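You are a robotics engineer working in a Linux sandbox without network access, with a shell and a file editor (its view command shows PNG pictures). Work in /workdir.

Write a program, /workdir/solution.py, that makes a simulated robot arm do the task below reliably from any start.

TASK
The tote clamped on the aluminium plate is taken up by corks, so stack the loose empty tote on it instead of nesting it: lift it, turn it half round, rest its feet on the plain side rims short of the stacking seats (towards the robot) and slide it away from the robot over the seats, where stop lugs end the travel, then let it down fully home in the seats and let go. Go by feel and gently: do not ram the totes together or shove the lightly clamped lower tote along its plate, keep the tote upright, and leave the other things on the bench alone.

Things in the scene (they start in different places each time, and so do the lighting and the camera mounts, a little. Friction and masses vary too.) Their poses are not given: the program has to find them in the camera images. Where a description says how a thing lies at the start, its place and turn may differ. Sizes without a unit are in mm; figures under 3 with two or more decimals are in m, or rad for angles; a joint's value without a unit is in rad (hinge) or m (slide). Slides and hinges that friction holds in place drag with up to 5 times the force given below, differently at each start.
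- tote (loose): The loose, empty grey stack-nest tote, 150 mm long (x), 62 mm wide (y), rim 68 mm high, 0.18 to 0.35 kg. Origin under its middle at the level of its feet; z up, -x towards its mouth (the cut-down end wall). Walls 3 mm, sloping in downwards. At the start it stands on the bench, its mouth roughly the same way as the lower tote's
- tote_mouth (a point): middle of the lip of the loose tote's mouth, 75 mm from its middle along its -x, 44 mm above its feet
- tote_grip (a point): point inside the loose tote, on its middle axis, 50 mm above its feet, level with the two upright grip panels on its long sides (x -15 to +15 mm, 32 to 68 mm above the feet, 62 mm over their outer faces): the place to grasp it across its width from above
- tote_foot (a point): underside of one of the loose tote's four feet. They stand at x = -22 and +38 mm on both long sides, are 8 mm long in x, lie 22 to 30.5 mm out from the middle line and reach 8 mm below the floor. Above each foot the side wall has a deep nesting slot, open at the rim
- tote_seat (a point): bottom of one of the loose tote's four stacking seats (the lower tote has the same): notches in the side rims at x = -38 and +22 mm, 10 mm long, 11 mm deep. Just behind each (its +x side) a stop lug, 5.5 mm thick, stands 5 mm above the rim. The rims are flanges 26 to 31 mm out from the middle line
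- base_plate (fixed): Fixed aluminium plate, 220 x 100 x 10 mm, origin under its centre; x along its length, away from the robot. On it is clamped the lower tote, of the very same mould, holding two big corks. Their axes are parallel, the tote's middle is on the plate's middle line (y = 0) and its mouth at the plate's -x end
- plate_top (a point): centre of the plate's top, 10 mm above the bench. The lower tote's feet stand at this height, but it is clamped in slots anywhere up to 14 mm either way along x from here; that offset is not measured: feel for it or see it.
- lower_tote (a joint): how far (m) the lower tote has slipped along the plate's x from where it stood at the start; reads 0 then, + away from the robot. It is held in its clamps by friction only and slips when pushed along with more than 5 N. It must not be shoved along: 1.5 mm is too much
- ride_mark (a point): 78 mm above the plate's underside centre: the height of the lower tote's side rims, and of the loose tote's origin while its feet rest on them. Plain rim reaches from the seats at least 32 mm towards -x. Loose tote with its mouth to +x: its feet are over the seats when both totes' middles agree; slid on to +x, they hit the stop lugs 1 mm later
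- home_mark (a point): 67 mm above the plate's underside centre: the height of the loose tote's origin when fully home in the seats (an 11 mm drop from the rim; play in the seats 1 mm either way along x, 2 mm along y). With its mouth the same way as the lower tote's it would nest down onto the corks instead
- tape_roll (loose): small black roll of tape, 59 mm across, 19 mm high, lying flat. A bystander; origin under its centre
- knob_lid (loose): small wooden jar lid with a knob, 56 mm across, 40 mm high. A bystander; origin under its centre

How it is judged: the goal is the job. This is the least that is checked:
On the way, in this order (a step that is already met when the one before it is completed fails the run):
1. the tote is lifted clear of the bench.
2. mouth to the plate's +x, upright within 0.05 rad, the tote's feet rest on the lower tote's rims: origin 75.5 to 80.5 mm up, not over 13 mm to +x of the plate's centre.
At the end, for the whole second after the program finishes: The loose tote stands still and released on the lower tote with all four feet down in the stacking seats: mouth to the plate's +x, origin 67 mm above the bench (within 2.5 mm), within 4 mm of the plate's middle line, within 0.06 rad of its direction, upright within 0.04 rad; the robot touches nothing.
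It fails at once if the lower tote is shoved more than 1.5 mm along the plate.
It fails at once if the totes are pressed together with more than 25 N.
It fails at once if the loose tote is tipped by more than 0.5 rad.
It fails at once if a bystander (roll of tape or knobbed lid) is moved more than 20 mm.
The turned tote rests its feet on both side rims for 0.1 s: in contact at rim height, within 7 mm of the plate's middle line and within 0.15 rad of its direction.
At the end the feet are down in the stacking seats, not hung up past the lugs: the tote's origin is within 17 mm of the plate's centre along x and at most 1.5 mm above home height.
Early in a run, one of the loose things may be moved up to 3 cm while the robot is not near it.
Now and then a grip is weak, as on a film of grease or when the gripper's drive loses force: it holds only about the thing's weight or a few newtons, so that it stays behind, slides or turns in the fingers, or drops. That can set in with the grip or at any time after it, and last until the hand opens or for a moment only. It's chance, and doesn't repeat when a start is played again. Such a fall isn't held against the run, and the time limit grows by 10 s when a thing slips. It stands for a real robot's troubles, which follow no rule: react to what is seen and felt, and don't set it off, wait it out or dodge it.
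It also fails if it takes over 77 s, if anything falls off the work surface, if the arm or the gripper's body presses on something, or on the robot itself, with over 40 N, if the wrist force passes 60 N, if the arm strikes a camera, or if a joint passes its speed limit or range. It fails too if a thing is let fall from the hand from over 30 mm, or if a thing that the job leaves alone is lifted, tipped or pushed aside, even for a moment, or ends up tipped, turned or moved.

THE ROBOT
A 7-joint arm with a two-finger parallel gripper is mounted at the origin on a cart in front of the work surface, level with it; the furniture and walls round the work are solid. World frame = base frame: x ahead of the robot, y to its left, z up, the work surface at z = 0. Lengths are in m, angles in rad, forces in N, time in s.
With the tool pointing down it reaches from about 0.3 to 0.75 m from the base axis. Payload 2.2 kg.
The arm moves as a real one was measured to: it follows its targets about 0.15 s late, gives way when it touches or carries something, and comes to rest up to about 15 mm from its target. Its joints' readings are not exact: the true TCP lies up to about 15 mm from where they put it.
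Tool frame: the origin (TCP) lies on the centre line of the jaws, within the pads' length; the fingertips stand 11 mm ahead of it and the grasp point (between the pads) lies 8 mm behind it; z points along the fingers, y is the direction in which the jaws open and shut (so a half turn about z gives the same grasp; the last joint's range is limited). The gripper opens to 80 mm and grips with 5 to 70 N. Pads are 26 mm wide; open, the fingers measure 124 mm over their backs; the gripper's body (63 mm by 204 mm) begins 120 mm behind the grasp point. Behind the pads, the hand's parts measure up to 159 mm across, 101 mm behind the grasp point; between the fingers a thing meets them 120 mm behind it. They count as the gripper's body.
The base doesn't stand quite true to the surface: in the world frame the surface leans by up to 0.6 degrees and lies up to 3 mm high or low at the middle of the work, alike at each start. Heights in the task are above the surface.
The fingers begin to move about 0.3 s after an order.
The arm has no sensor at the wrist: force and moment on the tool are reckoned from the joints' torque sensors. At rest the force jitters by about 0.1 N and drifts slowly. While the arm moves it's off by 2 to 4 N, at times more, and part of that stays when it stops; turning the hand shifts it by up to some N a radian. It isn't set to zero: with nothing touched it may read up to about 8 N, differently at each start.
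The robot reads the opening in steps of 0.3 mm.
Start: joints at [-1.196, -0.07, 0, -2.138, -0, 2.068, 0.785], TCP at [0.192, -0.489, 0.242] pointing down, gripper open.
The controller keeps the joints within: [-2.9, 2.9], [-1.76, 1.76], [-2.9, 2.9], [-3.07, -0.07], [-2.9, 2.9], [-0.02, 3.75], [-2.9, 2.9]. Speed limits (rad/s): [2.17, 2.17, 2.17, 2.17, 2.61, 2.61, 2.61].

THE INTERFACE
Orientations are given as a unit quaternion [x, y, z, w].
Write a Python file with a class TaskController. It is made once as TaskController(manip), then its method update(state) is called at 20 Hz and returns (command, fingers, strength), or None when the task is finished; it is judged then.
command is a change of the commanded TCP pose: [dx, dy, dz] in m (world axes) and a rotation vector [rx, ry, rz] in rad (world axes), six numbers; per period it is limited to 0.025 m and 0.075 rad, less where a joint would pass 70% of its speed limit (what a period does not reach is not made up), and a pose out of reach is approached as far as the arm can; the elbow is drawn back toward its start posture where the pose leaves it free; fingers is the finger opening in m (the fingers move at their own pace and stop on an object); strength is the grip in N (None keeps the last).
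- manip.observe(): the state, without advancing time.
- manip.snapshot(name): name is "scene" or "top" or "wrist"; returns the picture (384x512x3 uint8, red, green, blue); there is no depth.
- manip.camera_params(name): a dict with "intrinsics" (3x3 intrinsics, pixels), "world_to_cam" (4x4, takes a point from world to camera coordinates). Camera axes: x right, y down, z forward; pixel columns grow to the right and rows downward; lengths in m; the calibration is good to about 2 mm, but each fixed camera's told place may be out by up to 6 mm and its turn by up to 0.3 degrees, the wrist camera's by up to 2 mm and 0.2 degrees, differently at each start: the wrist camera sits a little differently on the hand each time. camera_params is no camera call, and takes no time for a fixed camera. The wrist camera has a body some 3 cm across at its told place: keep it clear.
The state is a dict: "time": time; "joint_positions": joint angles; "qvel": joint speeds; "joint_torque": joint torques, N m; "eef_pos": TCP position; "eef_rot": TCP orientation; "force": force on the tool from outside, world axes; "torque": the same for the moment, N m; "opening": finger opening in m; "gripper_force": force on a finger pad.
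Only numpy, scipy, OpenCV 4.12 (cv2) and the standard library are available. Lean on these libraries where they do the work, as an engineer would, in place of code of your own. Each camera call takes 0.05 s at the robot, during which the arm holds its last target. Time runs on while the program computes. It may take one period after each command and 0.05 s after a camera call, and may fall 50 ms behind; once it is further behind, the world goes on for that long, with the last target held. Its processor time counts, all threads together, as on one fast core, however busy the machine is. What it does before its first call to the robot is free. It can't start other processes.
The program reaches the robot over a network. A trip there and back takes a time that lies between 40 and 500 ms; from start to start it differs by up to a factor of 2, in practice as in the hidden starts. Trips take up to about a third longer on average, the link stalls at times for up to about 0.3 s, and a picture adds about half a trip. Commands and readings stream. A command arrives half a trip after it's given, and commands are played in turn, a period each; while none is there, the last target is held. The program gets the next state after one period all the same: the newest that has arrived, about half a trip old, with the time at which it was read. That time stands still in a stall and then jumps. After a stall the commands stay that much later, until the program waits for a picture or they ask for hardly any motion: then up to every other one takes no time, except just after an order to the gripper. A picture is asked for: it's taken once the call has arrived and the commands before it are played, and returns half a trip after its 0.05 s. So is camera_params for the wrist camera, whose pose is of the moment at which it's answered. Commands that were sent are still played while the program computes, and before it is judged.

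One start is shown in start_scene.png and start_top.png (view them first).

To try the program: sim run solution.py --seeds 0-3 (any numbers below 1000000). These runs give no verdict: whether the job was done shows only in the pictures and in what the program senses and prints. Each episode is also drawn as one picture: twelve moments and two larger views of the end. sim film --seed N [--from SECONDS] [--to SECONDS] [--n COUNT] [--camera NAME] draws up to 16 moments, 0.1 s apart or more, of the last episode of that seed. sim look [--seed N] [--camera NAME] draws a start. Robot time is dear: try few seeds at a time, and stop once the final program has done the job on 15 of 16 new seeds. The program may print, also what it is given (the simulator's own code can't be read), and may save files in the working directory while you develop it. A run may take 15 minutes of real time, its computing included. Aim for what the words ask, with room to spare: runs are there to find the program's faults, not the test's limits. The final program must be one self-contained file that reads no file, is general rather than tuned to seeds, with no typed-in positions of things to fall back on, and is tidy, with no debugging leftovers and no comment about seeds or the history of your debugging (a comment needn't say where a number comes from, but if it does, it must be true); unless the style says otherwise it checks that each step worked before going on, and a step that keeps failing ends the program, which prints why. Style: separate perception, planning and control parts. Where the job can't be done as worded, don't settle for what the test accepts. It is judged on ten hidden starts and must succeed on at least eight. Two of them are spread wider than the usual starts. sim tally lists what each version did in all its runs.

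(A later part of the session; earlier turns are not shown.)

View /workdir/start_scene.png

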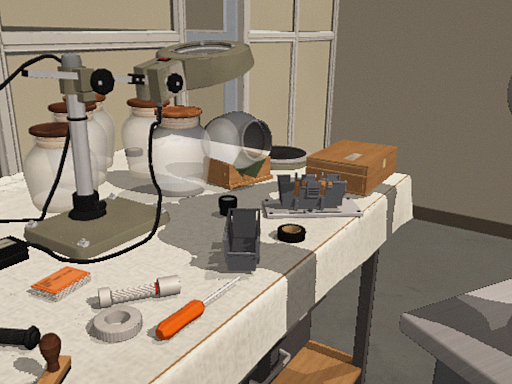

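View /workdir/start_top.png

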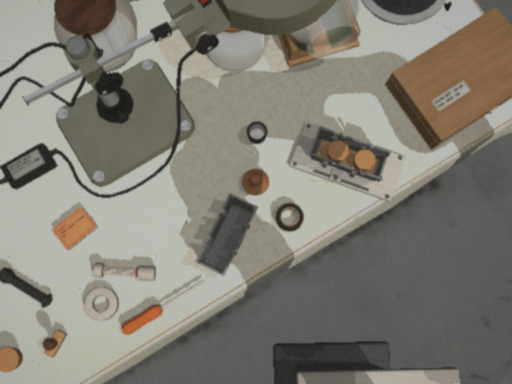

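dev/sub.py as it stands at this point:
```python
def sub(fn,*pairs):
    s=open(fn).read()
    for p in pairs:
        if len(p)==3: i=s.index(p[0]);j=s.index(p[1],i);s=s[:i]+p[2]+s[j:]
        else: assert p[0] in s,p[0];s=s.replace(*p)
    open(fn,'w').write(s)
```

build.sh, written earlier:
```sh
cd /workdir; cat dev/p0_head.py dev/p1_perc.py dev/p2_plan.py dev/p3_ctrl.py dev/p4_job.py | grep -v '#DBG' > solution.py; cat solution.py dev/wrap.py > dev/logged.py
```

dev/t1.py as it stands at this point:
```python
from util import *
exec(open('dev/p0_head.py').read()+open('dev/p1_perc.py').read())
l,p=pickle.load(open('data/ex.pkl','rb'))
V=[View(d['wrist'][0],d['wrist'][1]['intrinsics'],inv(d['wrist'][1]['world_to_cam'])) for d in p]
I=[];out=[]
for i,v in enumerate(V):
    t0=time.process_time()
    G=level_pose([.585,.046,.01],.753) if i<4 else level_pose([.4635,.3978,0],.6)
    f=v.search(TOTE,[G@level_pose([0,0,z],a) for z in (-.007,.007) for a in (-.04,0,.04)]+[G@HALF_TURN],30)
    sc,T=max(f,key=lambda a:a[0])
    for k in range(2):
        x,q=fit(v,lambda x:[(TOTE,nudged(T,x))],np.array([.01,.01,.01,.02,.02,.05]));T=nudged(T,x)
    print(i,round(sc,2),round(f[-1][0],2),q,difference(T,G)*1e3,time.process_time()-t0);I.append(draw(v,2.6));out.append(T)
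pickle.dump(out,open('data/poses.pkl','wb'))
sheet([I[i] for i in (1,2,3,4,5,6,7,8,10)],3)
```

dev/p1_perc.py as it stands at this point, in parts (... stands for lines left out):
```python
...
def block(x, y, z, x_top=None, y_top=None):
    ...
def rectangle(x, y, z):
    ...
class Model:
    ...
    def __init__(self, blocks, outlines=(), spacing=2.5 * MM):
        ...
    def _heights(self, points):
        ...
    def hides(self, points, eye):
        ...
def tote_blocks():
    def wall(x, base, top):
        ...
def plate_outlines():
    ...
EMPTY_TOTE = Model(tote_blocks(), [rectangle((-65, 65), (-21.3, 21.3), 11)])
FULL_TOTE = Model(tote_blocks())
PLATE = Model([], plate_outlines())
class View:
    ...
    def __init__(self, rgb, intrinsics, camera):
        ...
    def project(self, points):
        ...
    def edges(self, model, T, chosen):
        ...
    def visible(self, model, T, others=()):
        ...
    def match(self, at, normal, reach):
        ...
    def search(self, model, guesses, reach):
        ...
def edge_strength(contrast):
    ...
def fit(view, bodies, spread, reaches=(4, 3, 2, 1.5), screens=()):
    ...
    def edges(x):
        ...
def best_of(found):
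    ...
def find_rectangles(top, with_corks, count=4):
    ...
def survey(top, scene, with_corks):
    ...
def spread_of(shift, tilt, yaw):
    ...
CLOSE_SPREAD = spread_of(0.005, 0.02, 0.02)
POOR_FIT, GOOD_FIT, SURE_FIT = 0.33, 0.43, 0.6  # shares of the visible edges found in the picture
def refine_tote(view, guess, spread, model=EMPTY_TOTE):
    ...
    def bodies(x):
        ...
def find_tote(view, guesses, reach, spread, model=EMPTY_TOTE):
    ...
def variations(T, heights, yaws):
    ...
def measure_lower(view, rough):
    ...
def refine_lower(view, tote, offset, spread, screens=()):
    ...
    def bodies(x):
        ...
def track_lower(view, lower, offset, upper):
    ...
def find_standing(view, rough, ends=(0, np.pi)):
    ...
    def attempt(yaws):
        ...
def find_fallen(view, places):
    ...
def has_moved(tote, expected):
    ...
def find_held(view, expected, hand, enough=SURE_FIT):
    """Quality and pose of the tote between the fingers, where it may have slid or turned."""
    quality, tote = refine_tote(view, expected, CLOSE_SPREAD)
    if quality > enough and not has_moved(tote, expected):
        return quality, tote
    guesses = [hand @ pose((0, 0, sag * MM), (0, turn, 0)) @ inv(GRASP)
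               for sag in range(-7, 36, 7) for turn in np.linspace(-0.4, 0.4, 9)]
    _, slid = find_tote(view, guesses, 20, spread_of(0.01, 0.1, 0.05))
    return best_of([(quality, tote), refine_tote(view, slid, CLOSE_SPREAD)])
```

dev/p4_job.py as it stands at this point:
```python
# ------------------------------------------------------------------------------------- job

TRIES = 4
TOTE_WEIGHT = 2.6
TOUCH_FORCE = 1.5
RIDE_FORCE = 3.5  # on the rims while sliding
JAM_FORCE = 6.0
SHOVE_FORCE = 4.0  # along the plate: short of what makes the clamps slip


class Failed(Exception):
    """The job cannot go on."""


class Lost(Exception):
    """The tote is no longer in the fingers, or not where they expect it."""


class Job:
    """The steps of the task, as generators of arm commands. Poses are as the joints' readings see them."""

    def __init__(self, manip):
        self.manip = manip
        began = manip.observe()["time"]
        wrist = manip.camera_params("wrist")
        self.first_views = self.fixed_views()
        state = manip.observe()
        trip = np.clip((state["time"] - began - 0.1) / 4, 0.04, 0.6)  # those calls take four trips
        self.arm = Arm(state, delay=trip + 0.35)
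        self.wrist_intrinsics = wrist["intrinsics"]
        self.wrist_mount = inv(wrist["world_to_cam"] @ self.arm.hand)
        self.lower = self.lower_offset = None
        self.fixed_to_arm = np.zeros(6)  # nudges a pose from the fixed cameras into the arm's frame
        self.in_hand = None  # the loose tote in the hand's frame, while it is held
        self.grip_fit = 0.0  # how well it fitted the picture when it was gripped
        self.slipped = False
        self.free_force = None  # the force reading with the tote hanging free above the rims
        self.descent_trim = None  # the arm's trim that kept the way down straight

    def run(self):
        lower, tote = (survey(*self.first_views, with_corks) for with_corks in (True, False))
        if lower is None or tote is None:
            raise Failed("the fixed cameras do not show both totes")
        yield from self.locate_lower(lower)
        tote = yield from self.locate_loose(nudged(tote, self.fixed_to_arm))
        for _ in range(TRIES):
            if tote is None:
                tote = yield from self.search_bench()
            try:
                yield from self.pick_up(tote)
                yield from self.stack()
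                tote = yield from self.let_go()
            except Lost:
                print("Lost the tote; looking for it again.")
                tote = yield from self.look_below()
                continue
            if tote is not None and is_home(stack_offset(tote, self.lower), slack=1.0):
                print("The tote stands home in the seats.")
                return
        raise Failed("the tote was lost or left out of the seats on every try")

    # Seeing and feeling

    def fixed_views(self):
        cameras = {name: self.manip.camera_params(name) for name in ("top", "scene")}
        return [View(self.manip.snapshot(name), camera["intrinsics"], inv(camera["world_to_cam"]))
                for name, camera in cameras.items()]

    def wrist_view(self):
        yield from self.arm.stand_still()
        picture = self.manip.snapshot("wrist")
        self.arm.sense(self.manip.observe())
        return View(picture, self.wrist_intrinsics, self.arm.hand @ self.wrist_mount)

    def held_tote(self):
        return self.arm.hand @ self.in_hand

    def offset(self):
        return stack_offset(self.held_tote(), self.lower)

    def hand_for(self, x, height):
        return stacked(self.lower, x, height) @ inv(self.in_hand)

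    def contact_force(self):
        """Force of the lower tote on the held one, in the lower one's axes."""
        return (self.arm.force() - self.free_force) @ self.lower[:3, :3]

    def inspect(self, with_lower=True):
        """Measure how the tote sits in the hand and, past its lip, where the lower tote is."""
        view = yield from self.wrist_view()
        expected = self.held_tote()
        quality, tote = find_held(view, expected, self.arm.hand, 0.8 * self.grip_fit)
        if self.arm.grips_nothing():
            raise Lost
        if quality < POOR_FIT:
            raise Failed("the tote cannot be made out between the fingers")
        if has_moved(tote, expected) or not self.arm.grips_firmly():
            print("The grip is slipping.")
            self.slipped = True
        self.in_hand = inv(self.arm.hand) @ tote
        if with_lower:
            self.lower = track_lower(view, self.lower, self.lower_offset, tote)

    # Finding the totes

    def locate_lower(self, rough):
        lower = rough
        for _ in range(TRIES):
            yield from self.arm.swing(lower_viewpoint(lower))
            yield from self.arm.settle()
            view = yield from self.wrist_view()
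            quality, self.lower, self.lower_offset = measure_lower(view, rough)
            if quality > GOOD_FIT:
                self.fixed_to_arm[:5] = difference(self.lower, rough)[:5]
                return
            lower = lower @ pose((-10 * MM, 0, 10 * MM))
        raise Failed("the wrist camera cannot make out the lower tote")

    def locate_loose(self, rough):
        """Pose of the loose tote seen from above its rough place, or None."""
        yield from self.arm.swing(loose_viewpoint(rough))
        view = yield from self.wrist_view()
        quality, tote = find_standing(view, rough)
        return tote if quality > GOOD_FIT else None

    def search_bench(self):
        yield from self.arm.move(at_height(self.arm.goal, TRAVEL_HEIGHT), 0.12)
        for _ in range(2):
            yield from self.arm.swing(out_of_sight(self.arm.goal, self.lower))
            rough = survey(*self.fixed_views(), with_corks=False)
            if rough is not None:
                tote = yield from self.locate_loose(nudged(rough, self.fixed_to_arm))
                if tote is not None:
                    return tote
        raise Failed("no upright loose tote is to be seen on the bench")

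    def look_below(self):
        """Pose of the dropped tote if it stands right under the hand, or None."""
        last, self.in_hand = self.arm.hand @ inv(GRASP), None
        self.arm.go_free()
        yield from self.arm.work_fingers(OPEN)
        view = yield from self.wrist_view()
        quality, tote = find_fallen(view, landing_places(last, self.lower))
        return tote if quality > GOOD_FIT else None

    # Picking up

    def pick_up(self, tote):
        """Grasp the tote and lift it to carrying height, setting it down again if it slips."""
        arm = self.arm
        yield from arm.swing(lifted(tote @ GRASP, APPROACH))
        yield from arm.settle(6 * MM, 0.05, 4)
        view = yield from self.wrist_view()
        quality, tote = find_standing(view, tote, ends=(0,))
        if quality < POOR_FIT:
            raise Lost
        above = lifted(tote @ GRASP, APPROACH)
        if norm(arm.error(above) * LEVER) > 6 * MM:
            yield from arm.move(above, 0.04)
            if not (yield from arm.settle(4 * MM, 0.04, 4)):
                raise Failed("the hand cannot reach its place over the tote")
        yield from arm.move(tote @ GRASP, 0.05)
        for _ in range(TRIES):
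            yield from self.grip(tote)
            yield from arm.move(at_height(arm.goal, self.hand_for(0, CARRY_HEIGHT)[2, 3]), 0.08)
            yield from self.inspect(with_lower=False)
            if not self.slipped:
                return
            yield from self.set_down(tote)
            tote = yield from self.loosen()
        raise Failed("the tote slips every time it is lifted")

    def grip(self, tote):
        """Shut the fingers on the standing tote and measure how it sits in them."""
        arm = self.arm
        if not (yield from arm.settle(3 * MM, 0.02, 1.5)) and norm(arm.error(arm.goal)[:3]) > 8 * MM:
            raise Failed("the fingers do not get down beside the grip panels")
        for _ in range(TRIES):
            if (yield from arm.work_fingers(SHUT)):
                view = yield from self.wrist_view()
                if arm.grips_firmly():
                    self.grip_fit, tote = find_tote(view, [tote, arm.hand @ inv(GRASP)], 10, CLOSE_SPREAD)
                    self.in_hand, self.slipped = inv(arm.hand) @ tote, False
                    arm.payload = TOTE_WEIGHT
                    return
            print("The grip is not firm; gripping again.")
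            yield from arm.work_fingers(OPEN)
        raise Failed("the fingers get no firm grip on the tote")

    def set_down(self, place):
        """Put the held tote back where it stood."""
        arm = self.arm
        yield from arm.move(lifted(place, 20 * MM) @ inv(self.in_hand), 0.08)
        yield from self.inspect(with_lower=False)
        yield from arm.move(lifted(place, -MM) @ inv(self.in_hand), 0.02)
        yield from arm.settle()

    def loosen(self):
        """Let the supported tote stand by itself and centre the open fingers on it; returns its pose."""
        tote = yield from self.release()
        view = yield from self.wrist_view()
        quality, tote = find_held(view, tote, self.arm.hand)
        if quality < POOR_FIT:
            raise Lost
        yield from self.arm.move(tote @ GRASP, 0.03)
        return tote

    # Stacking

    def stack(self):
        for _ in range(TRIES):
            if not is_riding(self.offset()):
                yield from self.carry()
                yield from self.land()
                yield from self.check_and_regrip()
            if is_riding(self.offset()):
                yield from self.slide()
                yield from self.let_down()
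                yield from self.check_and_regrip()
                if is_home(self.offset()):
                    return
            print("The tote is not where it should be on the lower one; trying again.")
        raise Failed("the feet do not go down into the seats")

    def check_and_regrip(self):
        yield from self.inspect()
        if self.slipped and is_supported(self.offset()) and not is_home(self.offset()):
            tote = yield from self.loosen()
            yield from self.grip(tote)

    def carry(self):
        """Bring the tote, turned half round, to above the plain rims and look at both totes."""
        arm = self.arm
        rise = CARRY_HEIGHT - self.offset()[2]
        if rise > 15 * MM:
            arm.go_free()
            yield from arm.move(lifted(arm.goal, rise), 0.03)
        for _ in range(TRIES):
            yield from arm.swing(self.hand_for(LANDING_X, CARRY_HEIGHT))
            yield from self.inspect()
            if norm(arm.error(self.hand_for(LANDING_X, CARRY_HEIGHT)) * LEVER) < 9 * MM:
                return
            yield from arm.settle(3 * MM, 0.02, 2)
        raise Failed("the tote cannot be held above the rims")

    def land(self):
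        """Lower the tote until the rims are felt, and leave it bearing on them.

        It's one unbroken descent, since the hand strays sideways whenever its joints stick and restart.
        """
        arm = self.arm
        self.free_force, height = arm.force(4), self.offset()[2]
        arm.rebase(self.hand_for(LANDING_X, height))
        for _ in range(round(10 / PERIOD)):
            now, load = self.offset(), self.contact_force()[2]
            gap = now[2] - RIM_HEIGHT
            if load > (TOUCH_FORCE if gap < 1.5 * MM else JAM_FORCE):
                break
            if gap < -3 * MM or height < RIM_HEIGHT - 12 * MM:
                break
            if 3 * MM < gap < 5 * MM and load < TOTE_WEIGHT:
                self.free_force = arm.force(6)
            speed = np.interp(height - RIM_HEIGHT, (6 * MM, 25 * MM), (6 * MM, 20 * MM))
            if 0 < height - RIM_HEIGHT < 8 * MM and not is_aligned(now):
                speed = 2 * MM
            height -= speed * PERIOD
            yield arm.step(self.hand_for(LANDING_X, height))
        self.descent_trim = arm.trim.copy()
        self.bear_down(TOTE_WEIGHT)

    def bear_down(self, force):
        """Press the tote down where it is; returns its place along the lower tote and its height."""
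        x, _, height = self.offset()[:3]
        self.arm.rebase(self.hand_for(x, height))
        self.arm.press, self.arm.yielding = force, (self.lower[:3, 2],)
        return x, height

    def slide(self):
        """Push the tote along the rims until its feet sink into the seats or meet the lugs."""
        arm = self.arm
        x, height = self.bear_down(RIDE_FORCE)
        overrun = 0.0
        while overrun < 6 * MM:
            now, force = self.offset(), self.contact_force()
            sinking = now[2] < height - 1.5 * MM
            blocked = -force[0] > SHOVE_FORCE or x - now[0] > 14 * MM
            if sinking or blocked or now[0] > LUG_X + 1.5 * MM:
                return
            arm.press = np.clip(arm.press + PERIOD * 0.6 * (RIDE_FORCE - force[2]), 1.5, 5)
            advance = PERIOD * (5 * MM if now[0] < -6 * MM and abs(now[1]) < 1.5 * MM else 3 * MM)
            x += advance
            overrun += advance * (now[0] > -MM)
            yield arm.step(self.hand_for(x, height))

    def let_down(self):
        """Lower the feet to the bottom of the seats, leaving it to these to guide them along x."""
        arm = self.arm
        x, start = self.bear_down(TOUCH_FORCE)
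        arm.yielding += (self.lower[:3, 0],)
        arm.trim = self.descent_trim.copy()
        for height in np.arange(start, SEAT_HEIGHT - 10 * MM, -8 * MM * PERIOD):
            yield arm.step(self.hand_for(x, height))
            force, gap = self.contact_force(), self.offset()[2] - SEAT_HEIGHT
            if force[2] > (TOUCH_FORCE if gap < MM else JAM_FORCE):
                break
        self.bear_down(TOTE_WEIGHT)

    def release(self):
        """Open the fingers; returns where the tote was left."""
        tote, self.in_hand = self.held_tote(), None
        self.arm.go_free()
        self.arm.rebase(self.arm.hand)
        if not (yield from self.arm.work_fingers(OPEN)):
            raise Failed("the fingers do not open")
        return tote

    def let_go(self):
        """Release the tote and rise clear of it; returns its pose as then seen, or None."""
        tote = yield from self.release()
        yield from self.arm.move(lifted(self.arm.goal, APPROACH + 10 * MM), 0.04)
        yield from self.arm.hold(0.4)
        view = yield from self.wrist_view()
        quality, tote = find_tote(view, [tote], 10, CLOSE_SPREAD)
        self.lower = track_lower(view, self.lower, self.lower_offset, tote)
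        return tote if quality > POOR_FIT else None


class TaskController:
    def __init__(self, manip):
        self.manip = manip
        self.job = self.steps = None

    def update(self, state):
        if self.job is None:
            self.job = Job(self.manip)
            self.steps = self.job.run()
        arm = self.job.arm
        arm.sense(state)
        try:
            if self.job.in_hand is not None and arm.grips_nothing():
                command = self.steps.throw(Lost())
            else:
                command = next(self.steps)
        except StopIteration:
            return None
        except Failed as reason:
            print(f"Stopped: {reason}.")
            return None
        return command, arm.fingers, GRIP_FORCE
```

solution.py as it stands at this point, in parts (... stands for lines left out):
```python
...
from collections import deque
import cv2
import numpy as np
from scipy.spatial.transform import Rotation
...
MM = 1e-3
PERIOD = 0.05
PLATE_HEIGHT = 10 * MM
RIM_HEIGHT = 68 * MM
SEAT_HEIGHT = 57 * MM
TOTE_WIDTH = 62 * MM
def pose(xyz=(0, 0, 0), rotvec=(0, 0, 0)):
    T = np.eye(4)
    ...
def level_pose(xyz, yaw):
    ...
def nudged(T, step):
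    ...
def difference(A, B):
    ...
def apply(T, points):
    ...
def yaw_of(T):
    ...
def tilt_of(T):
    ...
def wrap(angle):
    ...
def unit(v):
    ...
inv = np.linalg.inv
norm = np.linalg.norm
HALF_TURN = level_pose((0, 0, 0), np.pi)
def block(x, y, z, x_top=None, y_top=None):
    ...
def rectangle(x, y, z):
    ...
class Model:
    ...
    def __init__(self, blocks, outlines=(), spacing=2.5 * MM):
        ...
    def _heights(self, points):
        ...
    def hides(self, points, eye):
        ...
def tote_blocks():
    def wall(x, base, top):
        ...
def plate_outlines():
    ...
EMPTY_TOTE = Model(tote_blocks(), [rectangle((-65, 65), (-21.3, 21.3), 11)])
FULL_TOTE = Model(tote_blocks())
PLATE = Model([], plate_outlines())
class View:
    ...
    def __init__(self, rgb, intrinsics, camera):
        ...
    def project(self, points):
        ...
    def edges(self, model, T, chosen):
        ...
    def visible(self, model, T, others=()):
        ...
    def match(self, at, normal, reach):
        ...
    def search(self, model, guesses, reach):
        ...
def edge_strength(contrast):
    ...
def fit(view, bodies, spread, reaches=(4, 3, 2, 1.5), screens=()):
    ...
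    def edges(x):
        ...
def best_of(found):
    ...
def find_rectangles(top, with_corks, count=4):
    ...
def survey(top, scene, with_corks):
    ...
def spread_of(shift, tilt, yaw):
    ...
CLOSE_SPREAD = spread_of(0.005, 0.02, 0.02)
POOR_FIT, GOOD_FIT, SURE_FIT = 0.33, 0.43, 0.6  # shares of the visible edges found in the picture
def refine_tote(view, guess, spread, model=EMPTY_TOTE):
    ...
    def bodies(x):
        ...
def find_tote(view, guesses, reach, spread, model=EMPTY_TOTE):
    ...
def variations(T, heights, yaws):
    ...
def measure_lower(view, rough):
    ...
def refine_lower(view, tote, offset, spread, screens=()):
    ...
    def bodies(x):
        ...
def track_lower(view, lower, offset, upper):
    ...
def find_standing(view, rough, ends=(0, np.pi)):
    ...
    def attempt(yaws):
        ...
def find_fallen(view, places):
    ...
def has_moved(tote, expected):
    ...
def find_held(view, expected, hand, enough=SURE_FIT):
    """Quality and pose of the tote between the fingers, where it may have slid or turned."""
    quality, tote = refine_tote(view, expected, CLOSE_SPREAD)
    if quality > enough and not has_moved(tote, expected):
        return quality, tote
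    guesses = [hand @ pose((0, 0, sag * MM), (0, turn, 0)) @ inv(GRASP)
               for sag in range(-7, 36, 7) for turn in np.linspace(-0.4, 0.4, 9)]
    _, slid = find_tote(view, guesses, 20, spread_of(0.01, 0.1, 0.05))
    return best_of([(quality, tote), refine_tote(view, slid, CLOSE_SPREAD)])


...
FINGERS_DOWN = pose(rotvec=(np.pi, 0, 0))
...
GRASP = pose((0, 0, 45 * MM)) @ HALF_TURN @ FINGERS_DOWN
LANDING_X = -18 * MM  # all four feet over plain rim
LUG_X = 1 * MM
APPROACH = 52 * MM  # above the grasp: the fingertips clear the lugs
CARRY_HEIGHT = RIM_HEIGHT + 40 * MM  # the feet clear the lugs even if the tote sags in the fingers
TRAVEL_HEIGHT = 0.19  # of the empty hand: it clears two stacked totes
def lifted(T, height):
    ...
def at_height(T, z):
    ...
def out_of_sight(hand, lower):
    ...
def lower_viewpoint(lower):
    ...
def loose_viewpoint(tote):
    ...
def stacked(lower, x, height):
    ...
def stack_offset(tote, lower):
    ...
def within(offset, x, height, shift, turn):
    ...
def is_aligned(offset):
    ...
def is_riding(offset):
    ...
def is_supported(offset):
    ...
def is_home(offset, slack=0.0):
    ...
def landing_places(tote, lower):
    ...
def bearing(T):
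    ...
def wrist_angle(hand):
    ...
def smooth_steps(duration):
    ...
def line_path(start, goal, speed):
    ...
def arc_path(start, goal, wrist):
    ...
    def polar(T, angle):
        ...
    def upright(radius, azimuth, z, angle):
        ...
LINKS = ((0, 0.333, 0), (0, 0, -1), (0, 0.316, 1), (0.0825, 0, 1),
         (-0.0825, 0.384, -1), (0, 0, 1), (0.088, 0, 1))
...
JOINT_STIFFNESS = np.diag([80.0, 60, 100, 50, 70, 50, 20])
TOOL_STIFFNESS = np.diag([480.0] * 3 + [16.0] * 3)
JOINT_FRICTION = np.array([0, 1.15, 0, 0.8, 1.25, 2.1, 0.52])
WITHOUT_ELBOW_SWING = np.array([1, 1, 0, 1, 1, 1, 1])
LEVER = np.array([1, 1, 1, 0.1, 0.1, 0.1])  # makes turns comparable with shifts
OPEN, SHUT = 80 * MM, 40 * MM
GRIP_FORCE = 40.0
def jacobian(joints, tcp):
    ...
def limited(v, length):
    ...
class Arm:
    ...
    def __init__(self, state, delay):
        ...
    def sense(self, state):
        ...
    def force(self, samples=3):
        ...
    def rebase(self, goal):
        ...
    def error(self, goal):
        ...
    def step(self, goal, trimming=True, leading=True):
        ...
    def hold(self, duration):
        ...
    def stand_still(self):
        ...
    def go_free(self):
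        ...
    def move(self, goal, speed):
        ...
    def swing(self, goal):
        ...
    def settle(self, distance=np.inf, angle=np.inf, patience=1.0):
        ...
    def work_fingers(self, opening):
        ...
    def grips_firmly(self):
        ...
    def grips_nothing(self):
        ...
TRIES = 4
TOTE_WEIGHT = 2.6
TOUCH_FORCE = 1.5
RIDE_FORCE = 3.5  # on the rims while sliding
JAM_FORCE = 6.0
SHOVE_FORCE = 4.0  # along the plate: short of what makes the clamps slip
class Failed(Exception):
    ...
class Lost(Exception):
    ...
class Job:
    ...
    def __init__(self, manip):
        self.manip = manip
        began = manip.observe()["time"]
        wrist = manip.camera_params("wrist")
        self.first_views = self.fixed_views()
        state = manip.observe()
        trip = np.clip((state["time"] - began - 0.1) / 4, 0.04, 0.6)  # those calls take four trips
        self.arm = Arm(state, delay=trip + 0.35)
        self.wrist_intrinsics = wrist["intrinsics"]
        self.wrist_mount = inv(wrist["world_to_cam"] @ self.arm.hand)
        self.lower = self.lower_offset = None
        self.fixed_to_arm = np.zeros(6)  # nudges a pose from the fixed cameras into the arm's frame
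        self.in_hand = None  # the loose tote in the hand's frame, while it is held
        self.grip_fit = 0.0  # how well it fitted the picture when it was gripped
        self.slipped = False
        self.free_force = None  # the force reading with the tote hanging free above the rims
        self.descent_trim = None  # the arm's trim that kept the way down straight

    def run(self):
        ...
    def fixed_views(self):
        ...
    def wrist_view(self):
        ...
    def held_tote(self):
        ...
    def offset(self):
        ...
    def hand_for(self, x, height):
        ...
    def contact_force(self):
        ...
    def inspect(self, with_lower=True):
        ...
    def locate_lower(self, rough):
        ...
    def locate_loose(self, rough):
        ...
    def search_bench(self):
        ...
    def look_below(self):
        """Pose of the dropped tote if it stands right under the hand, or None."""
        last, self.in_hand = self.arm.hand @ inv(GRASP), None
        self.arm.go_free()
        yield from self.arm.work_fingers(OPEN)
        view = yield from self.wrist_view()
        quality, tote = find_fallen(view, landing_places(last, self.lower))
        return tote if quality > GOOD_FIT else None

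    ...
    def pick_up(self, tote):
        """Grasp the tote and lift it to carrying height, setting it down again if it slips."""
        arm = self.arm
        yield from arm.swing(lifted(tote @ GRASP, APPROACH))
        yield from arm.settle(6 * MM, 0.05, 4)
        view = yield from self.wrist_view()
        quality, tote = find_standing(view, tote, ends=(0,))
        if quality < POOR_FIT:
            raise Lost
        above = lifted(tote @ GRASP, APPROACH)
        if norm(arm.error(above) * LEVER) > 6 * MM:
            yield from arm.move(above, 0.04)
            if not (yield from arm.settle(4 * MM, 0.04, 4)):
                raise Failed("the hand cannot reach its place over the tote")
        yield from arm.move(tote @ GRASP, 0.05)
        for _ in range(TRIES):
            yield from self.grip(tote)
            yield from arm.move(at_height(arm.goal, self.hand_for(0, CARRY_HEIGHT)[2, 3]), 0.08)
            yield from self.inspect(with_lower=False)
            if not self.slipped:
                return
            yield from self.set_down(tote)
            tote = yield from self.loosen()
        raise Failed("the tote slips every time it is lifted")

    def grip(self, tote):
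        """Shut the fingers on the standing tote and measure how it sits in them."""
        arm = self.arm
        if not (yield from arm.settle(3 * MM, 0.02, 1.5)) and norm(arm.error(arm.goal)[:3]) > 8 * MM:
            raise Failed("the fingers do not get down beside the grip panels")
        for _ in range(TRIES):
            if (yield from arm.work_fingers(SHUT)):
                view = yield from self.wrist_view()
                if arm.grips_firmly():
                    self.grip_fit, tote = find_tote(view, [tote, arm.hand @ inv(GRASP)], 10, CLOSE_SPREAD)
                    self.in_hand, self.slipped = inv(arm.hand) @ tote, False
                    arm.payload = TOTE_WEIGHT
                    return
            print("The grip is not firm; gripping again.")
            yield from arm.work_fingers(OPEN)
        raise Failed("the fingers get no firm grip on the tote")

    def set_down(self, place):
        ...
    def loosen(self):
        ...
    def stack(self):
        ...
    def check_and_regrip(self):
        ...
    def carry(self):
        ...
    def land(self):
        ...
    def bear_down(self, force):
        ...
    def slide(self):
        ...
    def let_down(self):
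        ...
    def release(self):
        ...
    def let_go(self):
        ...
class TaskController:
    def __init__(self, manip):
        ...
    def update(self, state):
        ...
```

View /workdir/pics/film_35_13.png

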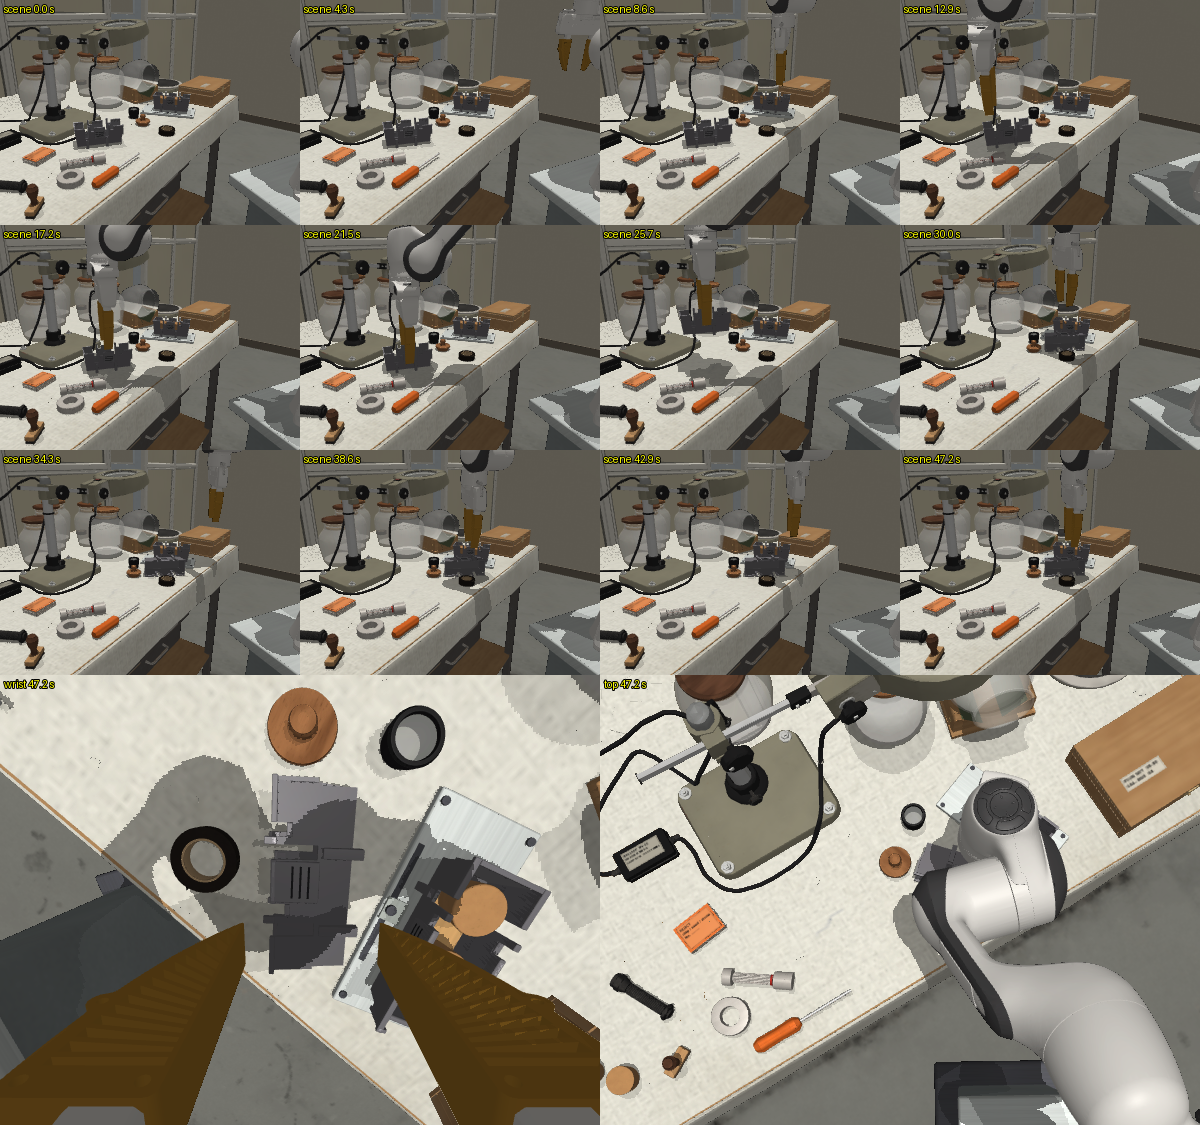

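```bash
cd /workdir; PYTHONPATH=dev python3 - <<'E'
from sub import sub
sub('dev/p1_perc.py',("range(-7, 36, 7)","range(-21, 36, 7)"))
sub('dev/p4_job.py',("if gap < MM else JAM_FORCE):","if gap < MM else JAM_FORCE) or gap < -3 * MM:"),
('print("The tote stands home in the seats.")','print("The tote stands home in the seats:", describe(stack_offset(tote, self.lower)))'),
("                yield from self.slide()\n",'                print("The feet rest on the rims:", describe(self.offset()))\n                yield from self.slide()\n'),
("class Job:",'''def describe(offset):
    x, y, z = offset[:3] / MM
    return (f"{x:+.1f} mm along, {y:+.1f} mm across, {z + PLATE_HEIGHT / MM:.1f} mm above the bench, "
            f"tilted {norm(offset[3:5]):.3f} rad, turned {offset[5]:+.3f} rad.")


class Job:'''),
('''        for _ in range(TRIES):
            yield from arm.swing(self.hand_for(LANDING_X, CARRY_HEIGHT))
''','''        for attempt in range(TRIES):
            yield from arm.swing(self.hand_for(LANDING_X, CARRY_HEIGHT))
            if attempt:
                yield from arm.settle(5 * MM, 0.03, 2)
'''),("            yield from arm.settle(3 * MM, 0.02, 2)\n",""))
E
sh dev/build.sh
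cat dev/logged.py - > dev/injD.py <<'E'

_up3=TaskController.update;_I=dict(n=0,m=0)
def _inj(s,st):
    r=_up3(s,st);j=s.job
    if r is None: return r
    if j.in_hand is not None:
        o=j.offset()
        if _I['n']<2 and o[2]>.005: _I['n']+=1;return r[0],.0625,r[2]
        if _I['m']==0 and norm(o[:2])<.013 and o[2]<.07: _I['m']=1
    if _I['m']==1:
        if r[1]==OPEN: _I['m']=2
        else: return r[0],.0625,r[2]
    return r
TaskController.update=_inj
E
sim run dev/injD.py --seeds 15
```

```text
seed 15: stopped at 77.00 s: out of time (77.0 s, 1.93 s of it while the program computed)
  peaks (forces smoothed over 0.04 s; joint_speed as a share of its limit): {'wrist_N': 6.24, 'joint_speed': 0.38}
  printed:
      7.0 locate_lower   q=[0.69]
       lower [ 11.9 -10.7   9.7 -12.4 -27.1   0. ] 2.3 delay 0.64 id 86062
     10.4 locate_loose   q=[0.74]
     16.9 grip           q=[0.75] hand=[-1.3 -2.3  1.1 -1.3  6.2  1. ]
    The grip is slipping.
     19.3 inspect        q=[0.64] hand=[ -2.5  -2.2 -15.1   1.7  22.5   1.4]
     21.5 inspect        q=[0.66] hand=[ -2.4  -2.2 -15.    1.2  21.8   1.1]
     23.5 set_down       q=[]
     25.9 loosen         q=[0.7]
     28.3 grip           q=[] hand=[-1.3 -2.3 -1.5 -1.2  3.9 -0.3]
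     30.7 inspect        q=[0.64] hand=[-1.3 -2.2 -1.7 -0.3  1.8 -0.3]
     33.8 inspect        q=[0.63, '[0.3 2.  0.8 1.3]'] hand=[-1.4 -2.3 -1.7 -1.8  6.8 -0.6] off=[-19.5   0.2 107.1   1.8  -3.5  -4.1]
     39.2 land           q=[] off=[-18.   -0.   67.7  -1.    0.3   1.3] F=[-0.3 -1.3  1.8]
     40.2 inspect        q=[0.64, '[-0.5  1.1 -0.1  1. ]'] hand=[-1.7 -2.3 -2.  -2.1 13.2 -0.3] off=[-17.    0.1  67.3   0.2  -7.2  -2.4] F=[-0.7 -1.6  3. ]
    The feet rest on the rims: -17.0 mm along, +0.1 mm across, 77.3 mm above the bench, tilted 0.007 rad, turned -0.002 rad.
     46.4 slide          q=[] off=[ 2.6 -1.5 66.2 -2.4 -1.7 -2.8] F=[-0.1 -1.   1.7]
     48.3 let_down       q=[] off=[ 3.6 -0.7 57.9 -2.1 -2.4  0.2] F=[ 1.  -2.1  2.7]
    The grip is slipping.
     49.1 inspect        q=[0.58, '[0.5 0.2 0.1 0.2]'] hand=[12.9 -2.5  9.1 -8.9 21.7 -7.6] off=[ -8.   -0.4  67.3   2.9 -14.6  -4.4] F=[ 0.4 -2.   1.9]
     52.2 loosen         q=[0.56]
    The grip is not firm; gripping again.
     58.7 grip           q=[] hand=[ 1.3 -2.4  0.2 -2.7 -2.7 -2.1] off=[-11.1   2.9  67.2   8.6  -7.1  -1.9] F=[-0.2 -1.5 -0.5]
    The tote is not where it should be on the lower one; trying again.
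     62.1 inspect        q=[0.62, '[ 0.1 -1.6  0.  -1.4]'] hand=[ 1.6 -2.4  0.5 -3.  -9.1 -2.3] off=[-14.7   3.  107.6   3.   -0.2   3.4] F=[ 1.2 -1.  -1.6]
     66.4 land           q=[] off=[-18.3  -0.6  67.3  -0.2  -0.7   0.7] F=[0.2 0.9 1.5]
     67.2 inspect        q=[0.63, '[-0.5  0.2  0.1  0.6]'] hand=[ 1.4 -2.5  0.5 -4.4 -5.  -1.8] off=[-18.   -1.4  67.1   0.6  -5.2  -1.8] F=[-0.1  0.7  2.4]
    The feet rest on the rims: -18.0 mm along, -1.4 mm across, 77.1 mm above the bench, tilted 0.005 rad, turned -0.002 rad.
     72.3 slide          q=[] off=[-0.2  0.  65.   0.3  0.1 -0.9] F=[-1.1  0.2 -1.6]
     74.0 let_down       q=[] off=[-0.7 -1.  56.1 -1.2 -1.4 -0.6] F=[0.4 2.9 2. ]
     75.0 inspect        q=[0.6, '[-0.1  0.6 -0.7 -0.2]'] hand=[ 1.3 -2.5  0.6 -4.3 -3.7 -1.8] off=[-0.8 -1.6 56.9 -1.7 -3.1 -0.4] F=[0.  3.  3.2]
seed 15 drawn, picture: /workdir/pics/film_38_15.png
1 run
```

```bash
cd /workdir; PYTHONPATH=dev python3 - <<'E'
from sub import sub
sub('dev/p4_job.py',("tote @ GRASP","tote @ self.grasp"),("inv(GRASP)","inv(self.grasp)"),
("        self.in_hand = None  # the loose","        self.grasp = GRASP  # later corrected for where the camera sees the middle of the jaws\n        self.in_hand = None  # the loose"),
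("                    arm.payload = TOTE_WEIGHT\n","                    self.grasp = pose((0, inv(self.in_hand)[1, 3], 0)) @ GRASP\n                    arm.payload = TOTE_WEIGHT\n"),
("                    self.grip_fit, tote = find_tote(view, [tote, arm.hand @ inv(self.grasp)], 10, CLOSE_SPREAD)","                    guesses = [tote, arm.hand @ inv(self.grasp)]\n                    self.grip_fit, tote = find_tote(view, guesses, 10, CLOSE_SPREAD)"))
E
sh dev/build.sh; grep -n -i "dbg\|seed" solution.py; awk 'length>115' solution.py; wc -l solution.py; sed -n '/^# -* job/,$p' solution.py; sim run solution.py --seeds 100-103
```

```text
1067 solution.py
# ------------------------------------------------------------------------------------- job

TRIES = 4
TOTE_WEIGHT = 2.6
TOUCH_FORCE = 1.5
RIDE_FORCE = 3.5  # on the rims while sliding
JAM_FORCE = 6.0
SHOVE_FORCE = 4.0  # along the plate: short of what makes the clamps slip


class Failed(Exception):
    """The job cannot go on."""


class Lost(Exception):
    """The tote is no longer in the fingers, or not where they expect it."""


def describe(offset):
    x, y, z = offset[:3] / MM
    return (f"{x:+.1f} mm along, {y:+.1f} mm across, {z + PLATE_HEIGHT / MM:.1f} mm above the bench, "
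            f"tilted {norm(offset[3:5]):.3f} rad, turned {offset[5]:+.3f} rad.")


class Job:
    """The steps of the task, as generators of arm commands. Poses are as the joints' readings see them."""

    def __init__(self, manip):
        self.manip = manip
        began = manip.observe()["time"]
        wrist = manip.camera_params("wrist")
        self.first_views = self.fixed_views()
        state = manip.observe()
        trip = np.clip((state["time"] - began - 0.1) / 4, 0.04, 0.6)  # those calls take four trips
        self.arm = Arm(state, delay=trip + 0.35)
        self.wrist_intrinsics = wrist["intrinsics"]
        self.wrist_mount = inv(wrist["world_to_cam"] @ self.arm.hand)
        self.lower = self.lower_offset = None
        self.fixed_to_arm = np.zeros(6)  # nudges a pose from the fixed cameras into the arm's frame
        self.grasp = GRASP  # later corrected for where the camera sees the middle of the jaws
        self.in_hand = None  # the loose tote in the hand's frame, while it is held
        self.grip_fit = 0.0  # how well it fitted the picture when it was gripped
        self.slipped = False
        self.free_force = None  # the force reading with the tote hanging free above the rims
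        self.descent_trim = None  # the arm's trim that kept the way down straight

    def run(self):
        lower, tote = (survey(*self.first_views, with_corks) for with_corks in (True, False))
        if lower is None or tote is None:
            raise Failed("the fixed cameras do not show both totes")
        yield from self.locate_lower(lower)
        tote = yield from self.locate_loose(nudged(tote, self.fixed_to_arm))
        for _ in range(TRIES):
            if tote is None:
                tote = yield from self.search_bench()
            try:
                yield from self.pick_up(tote)
                yield from self.stack()
                tote = yield from self.let_go()
            except Lost:
                print("Lost the tote; looking for it again.")
                tote = yield from self.look_below()
                continue
            if tote is not None and is_home(stack_offset(tote, self.lower), slack=1.0):
                print("The tote stands home in the seats:", describe(stack_offset(tote, self.lower)))
                return
        raise Failed("the tote was lost or left out of the seats on every try")

    # Seeing and feeling

    def fixed_views(self):
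        cameras = {name: self.manip.camera_params(name) for name in ("top", "scene")}
        return [View(self.manip.snapshot(name), camera["intrinsics"], inv(camera["world_to_cam"]))
                for name, camera in cameras.items()]

    def wrist_view(self):
        yield from self.arm.stand_still()
        picture = self.manip.snapshot("wrist")
        self.arm.sense(self.manip.observe())
        return View(picture, self.wrist_intrinsics, self.arm.hand @ self.wrist_mount)

    def held_tote(self):
        return self.arm.hand @ self.in_hand

    def offset(self):
        return stack_offset(self.held_tote(), self.lower)

    def hand_for(self, x, height):
        return stacked(self.lower, x, height) @ inv(self.in_hand)

    def contact_force(self):
        """Force of the lower tote on the held one, in the lower one's axes."""
        return (self.arm.force() - self.free_force) @ self.lower[:3, :3]

    def inspect(self, with_lower=True):
        """Measure how the tote sits in the hand and, past its lip, where the lower tote is."""
        view = yield from self.wrist_view()
        expected = self.held_tote()
        quality, tote = find_held(view, expected, self.arm.hand, 0.8 * self.grip_fit)
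        if self.arm.grips_nothing():
            raise Lost
        if quality < POOR_FIT:
            raise Failed("the tote cannot be made out between the fingers")
        if has_moved(tote, expected) or not self.arm.grips_firmly():
            print("The grip is slipping.")
            self.slipped = True
        self.in_hand = inv(self.arm.hand) @ tote
        if with_lower:
            self.lower = track_lower(view, self.lower, self.lower_offset, tote)

    # Finding the totes

    def locate_lower(self, rough):
        lower = rough
        for _ in range(TRIES):
            yield from self.arm.swing(lower_viewpoint(lower))
            yield from self.arm.settle()
            view = yield from self.wrist_view()
            quality, self.lower, self.lower_offset = measure_lower(view, rough)
            if quality > GOOD_FIT:
                self.fixed_to_arm[:5] = difference(self.lower, rough)[:5]
                return
            lower = lower @ pose((-10 * MM, 0, 10 * MM))
        raise Failed("the wrist camera cannot make out the lower tote")

    def locate_loose(self, rough):
        """Pose of the loose tote seen from above its rough place, or None."""
        yield from self.arm.swing(loose_viewpoint(rough))
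        view = yield from self.wrist_view()
        quality, tote = find_standing(view, rough)
        return tote if quality > GOOD_FIT else None

    def search_bench(self):
        yield from self.arm.move(at_height(self.arm.goal, TRAVEL_HEIGHT), 0.12)
        for _ in range(2):
            yield from self.arm.swing(out_of_sight(self.arm.goal, self.lower))
            rough = survey(*self.fixed_views(), with_corks=False)
            if rough is not None:
                tote = yield from self.locate_loose(nudged(rough, self.fixed_to_arm))
                if tote is not None:
                    return tote
        raise Failed("no upright loose tote is to be seen on the bench")

    def look_below(self):
        """Pose of the dropped tote if it stands right under the hand, or None."""
        last, self.in_hand = self.arm.hand @ inv(self.grasp), None
        self.arm.go_free()
        yield from self.arm.work_fingers(OPEN)
        view = yield from self.wrist_view()
        quality, tote = find_fallen(view, landing_places(last, self.lower))
        return tote if quality > GOOD_FIT else None

    # Picking up

    def pick_up(self, tote):
        """Grasp the tote and lift it to carrying height, setting it down again if it slips."""
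        arm = self.arm
        yield from arm.swing(lifted(tote @ self.grasp, APPROACH))
        yield from arm.settle(6 * MM, 0.05, 4)
        view = yield from self.wrist_view()
        quality, tote = find_standing(view, tote, ends=(0,))
        if quality < POOR_FIT:
            raise Lost
        above = lifted(tote @ self.grasp, APPROACH)
        if norm(arm.error(above) * LEVER) > 6 * MM:
            yield from arm.move(above, 0.04)
            if not (yield from arm.settle(4 * MM, 0.04, 4)):
                raise Failed("the hand cannot reach its place over the tote")
        yield from arm.move(tote @ self.grasp, 0.05)
        for _ in range(TRIES):
            yield from self.grip(tote)
            yield from arm.move(at_height(arm.goal, self.hand_for(0, CARRY_HEIGHT)[2, 3]), 0.08)
            yield from self.inspect(with_lower=False)
            if not self.slipped:
                return
            yield from self.set_down(tote)
            tote = yield from self.loosen()
        raise Failed("the tote slips every time it is lifted")

    def grip(self, tote):
        """Shut the fingers on the standing tote and measure how it sits in them."""
        arm = self.arm
        if not (yield from arm.settle(3 * MM, 0.02, 1.5)) and norm(arm.error(arm.goal)[:3]) > 8 * MM:
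            raise Failed("the fingers do not get down beside the grip panels")
        for _ in range(TRIES):
            if (yield from arm.work_fingers(SHUT)):
                view = yield from self.wrist_view()
                if arm.grips_firmly():
                    guesses = [tote, arm.hand @ inv(self.grasp)]
                    self.grip_fit, tote = find_tote(view, guesses, 10, CLOSE_SPREAD)
                    self.in_hand, self.slipped = inv(arm.hand) @ tote, False
                    self.grasp = pose((0, inv(self.in_hand)[1, 3], 0)) @ GRASP
                    arm.payload = TOTE_WEIGHT
                    return
            print("The grip is not firm; gripping again.")
            yield from arm.work_fingers(OPEN)
        raise Failed("the fingers get no firm grip on the tote")

    def set_down(self, place):
        """Put the held tote back where it stood."""
        arm = self.arm
        yield from arm.move(lifted(place, 20 * MM) @ inv(self.in_hand), 0.08)
        yield from self.inspect(with_lower=False)
        yield from arm.move(lifted(place, -MM) @ inv(self.in_hand), 0.02)
        yield from arm.settle()

    def loosen(self):
        """Let the supported tote stand by itself and centre the open fingers on it; returns its pose."""
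        tote = yield from self.release()
        view = yield from self.wrist_view()
        quality, tote = find_held(view, tote, self.arm.hand)
        if quality < POOR_FIT:
            raise Lost
        yield from self.arm.move(tote @ self.grasp, 0.03)
        return tote

    # Stacking

    def stack(self):
        for _ in range(TRIES):
            if not is_riding(self.offset()):
                yield from self.carry()
                yield from self.land()
                yield from self.check_and_regrip()
            if is_riding(self.offset()):
                print("The feet rest on the rims:", describe(self.offset()))
                yield from self.slide()
                yield from self.let_down()
                yield from self.check_and_regrip()
                if is_home(self.offset()):
                    return
            print("The tote is not where it should be on the lower one; trying again.")
        raise Failed("the feet do not go down into the seats")

    def check_and_regrip(self):
        yield from self.inspect()
        if self.slipped and is_supported(self.offset()) and not is_home(self.offset()):
            tote = yield from self.loosen()
            yield from self.grip(tote)

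    def carry(self):
        """Bring the tote, turned half round, to above the plain rims and look at both totes."""
        arm = self.arm
        rise = CARRY_HEIGHT - self.offset()[2]
        if rise > 15 * MM:
            arm.go_free()
            yield from arm.move(lifted(arm.goal, rise), 0.03)
        for attempt in range(TRIES):
            yield from arm.swing(self.hand_for(LANDING_X, CARRY_HEIGHT))
            if attempt:
                yield from arm.settle(5 * MM, 0.03, 2)
            yield from self.inspect()
            if norm(arm.error(self.hand_for(LANDING_X, CARRY_HEIGHT)) * LEVER) < 9 * MM:
                return
        raise Failed("the tote cannot be held above the rims")

    def land(self):
        """Lower the tote until the rims are felt, and leave it bearing on them.

        It's one unbroken descent, since the hand strays sideways whenever its joints stick and restart.
        """
        arm = self.arm
        self.free_force, height = arm.force(4), self.offset()[2]
        arm.rebase(self.hand_for(LANDING_X, height))
        for _ in range(round(10 / PERIOD)):
            now, load = self.offset(), self.contact_force()[2]
            gap = now[2] - RIM_HEIGHT
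            if load > (TOUCH_FORCE if gap < 1.5 * MM else JAM_FORCE):
                break
            if gap < -3 * MM or height < RIM_HEIGHT - 12 * MM:
                break
            if 3 * MM < gap < 5 * MM and load < TOTE_WEIGHT:
                self.free_force = arm.force(6)
            speed = np.interp(height - RIM_HEIGHT, (6 * MM, 25 * MM), (6 * MM, 20 * MM))
            if 0 < height - RIM_HEIGHT < 8 * MM and not is_aligned(now):
                speed = 2 * MM
            height -= speed * PERIOD
            yield arm.step(self.hand_for(LANDING_X, height))
        self.descent_trim = arm.trim.copy()
        self.bear_down(TOTE_WEIGHT)

    def bear_down(self, force):
        """Press the tote down where it is; returns its place along the lower tote and its height."""
        x, _, height = self.offset()[:3]
        self.arm.rebase(self.hand_for(x, height))
        self.arm.press, self.arm.yielding = force, (self.lower[:3, 2],)
        return x, height

    def slide(self):
        """Push the tote along the rims until its feet sink into the seats or meet the lugs."""
        arm = self.arm
        x, height = self.bear_down(RIDE_FORCE)
        overrun = 0.0
        while overrun < 6 * MM:
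            now, force = self.offset(), self.contact_force()
            sinking = now[2] < height - 1.5 * MM
            blocked = -force[0] > SHOVE_FORCE or x - now[0] > 14 * MM
            if sinking or blocked or now[0] > LUG_X + 1.5 * MM:
                return
            arm.press = np.clip(arm.press + PERIOD * 0.6 * (RIDE_FORCE - force[2]), 1.5, 5)
            advance = PERIOD * (5 * MM if now[0] < -6 * MM and abs(now[1]) < 1.5 * MM else 3 * MM)
            x += advance
            overrun += advance * (now[0] > -MM)
            yield arm.step(self.hand_for(x, height))

    def let_down(self):
        """Lower the feet to the bottom of the seats, leaving it to these to guide them along x."""
        arm = self.arm
        x, start = self.bear_down(TOUCH_FORCE)
        arm.yielding += (self.lower[:3, 0],)
        arm.trim = self.descent_trim.copy()
        for height in np.arange(start, SEAT_HEIGHT - 10 * MM, -8 * MM * PERIOD):
            yield arm.step(self.hand_for(x, height))
            force, gap = self.contact_force(), self.offset()[2] - SEAT_HEIGHT
            if force[2] > (TOUCH_FORCE if gap < MM else JAM_FORCE) or gap < -3 * MM:
                break
        self.bear_down(TOTE_WEIGHT)

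    def release(self):
        """Open the fingers; returns where the tote was left."""
        tote, self.in_hand = self.held_tote(), None
        self.arm.go_free()
        self.arm.rebase(self.arm.hand)
        if not (yield from self.arm.work_fingers(OPEN)):
            raise Failed("the fingers do not open")
        return tote

    def let_go(self):
        """Release the tote and rise clear of it; returns its pose as then seen, or None."""
        tote = yield from self.release()
        yield from self.arm.move(lifted(self.arm.goal, APPROACH + 10 * MM), 0.04)
        yield from self.arm.hold(0.4)
        view = yield from self.wrist_view()
        quality, tote = find_tote(view, [tote], 10, CLOSE_SPREAD)
        self.lower = track_lower(view, self.lower, self.lower_offset, tote)
        return tote if quality > POOR_FIT else None


class TaskController:
    def __init__(self, manip):
        self.manip = manip
        self.job = self.steps = None

    def update(self, state):
        if self.job is None:
            self.job = Job(self.manip)
            self.steps = self.job.run()
        arm = self.job.arm
        arm.sense(state)
        try:
            if self.job.in_hand is not None and arm.grips_nothing():
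                command = self.steps.throw(Lost())
            else:
                command = next(self.steps)
        except StopIteration:
            return None
        except Failed as reason:
            print(f"Stopped: {reason}.")
            return None
        return command, arm.fingers, GRIP_FORCE
seed 100: ran (45.99 s, 1.2 s of it while the program computed)
  peaks (forces smoothed over 0.04 s; joint_speed as a share of its limit): {'wrist_N': 3.76, 'joint_speed': 0.59}
  printed:
    The feet rest on the rims: -17.1 mm along, -0.5 mm across, 78.0 mm above the bench, tilted 0.001 rad, turned +0.002 rad.
    The tote stands home in the seats: +0.5 mm along, +0.3 mm across, 67.6 mm above the bench, tilted 0.003 rad, turned -0.001 rad.
seed 101: ran (52.58 s, 1.24 s of it while the program computed)
  peaks (forces smoothed over 0.04 s; joint_speed as a share of its limit): {'wrist_N': 5.09, 'joint_speed': 0.44}
  printed:
    The grip is slipping.
    The feet rest on the rims: -17.4 mm along, -0.5 mm across, 77.7 mm above the bench, tilted 0.002 rad, turned -0.004 rad.
    The tote stands home in the seats: +1.0 mm along, +1.2 mm across, 67.7 mm above the bench, tilted 0.002 rad, turned -0.001 rad.
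seed 102: ran (44.65 s, 0.88 s of it while the program computed)
  peaks (forces smoothed over 0.04 s; joint_speed as a share of its limit): {'wrist_N': 6.29, 'joint_speed': 0.61}
  printed:
    The feet rest on the rims: -18.5 mm along, -1.6 mm across, 77.8 mm above the bench, tilted 0.004 rad, turned +0.004 rad.
    The tote stands home in the seats: +0.8 mm along, -0.9 mm across, 67.3 mm above the bench, tilted 0.008 rad, turned -0.001 rad.
seed 103: ran (40.32 s, 0.88 s of it while the program computed)
  peaks (forces smoothed over 0.04 s; joint_speed as a share of its limit): {'wrist_N': 6.22, 'joint_speed': 0.45}
  printed:
    The feet rest on the rims: -16.3 mm along, -0.2 mm across, 78.3 mm above the bench, tilted 0.001 rad, turned -0.001 rad.
    The tote stands home in the seats: -0.4 mm along, +0.1 mm across, 68.2 mm above the bench, tilted 0.008 rad, turned -0.002 rad.
seed 100 drawn, picture: /workdir/pics/film_42_100.png
seed 101 drawn, picture: /workdir/pics/film_42_101.png
seed 102 drawn, picture: /workdir/pics/film_42_102.png
seed 103 drawn, picture: /workdir/pics/film_42_103.png
4 run
```

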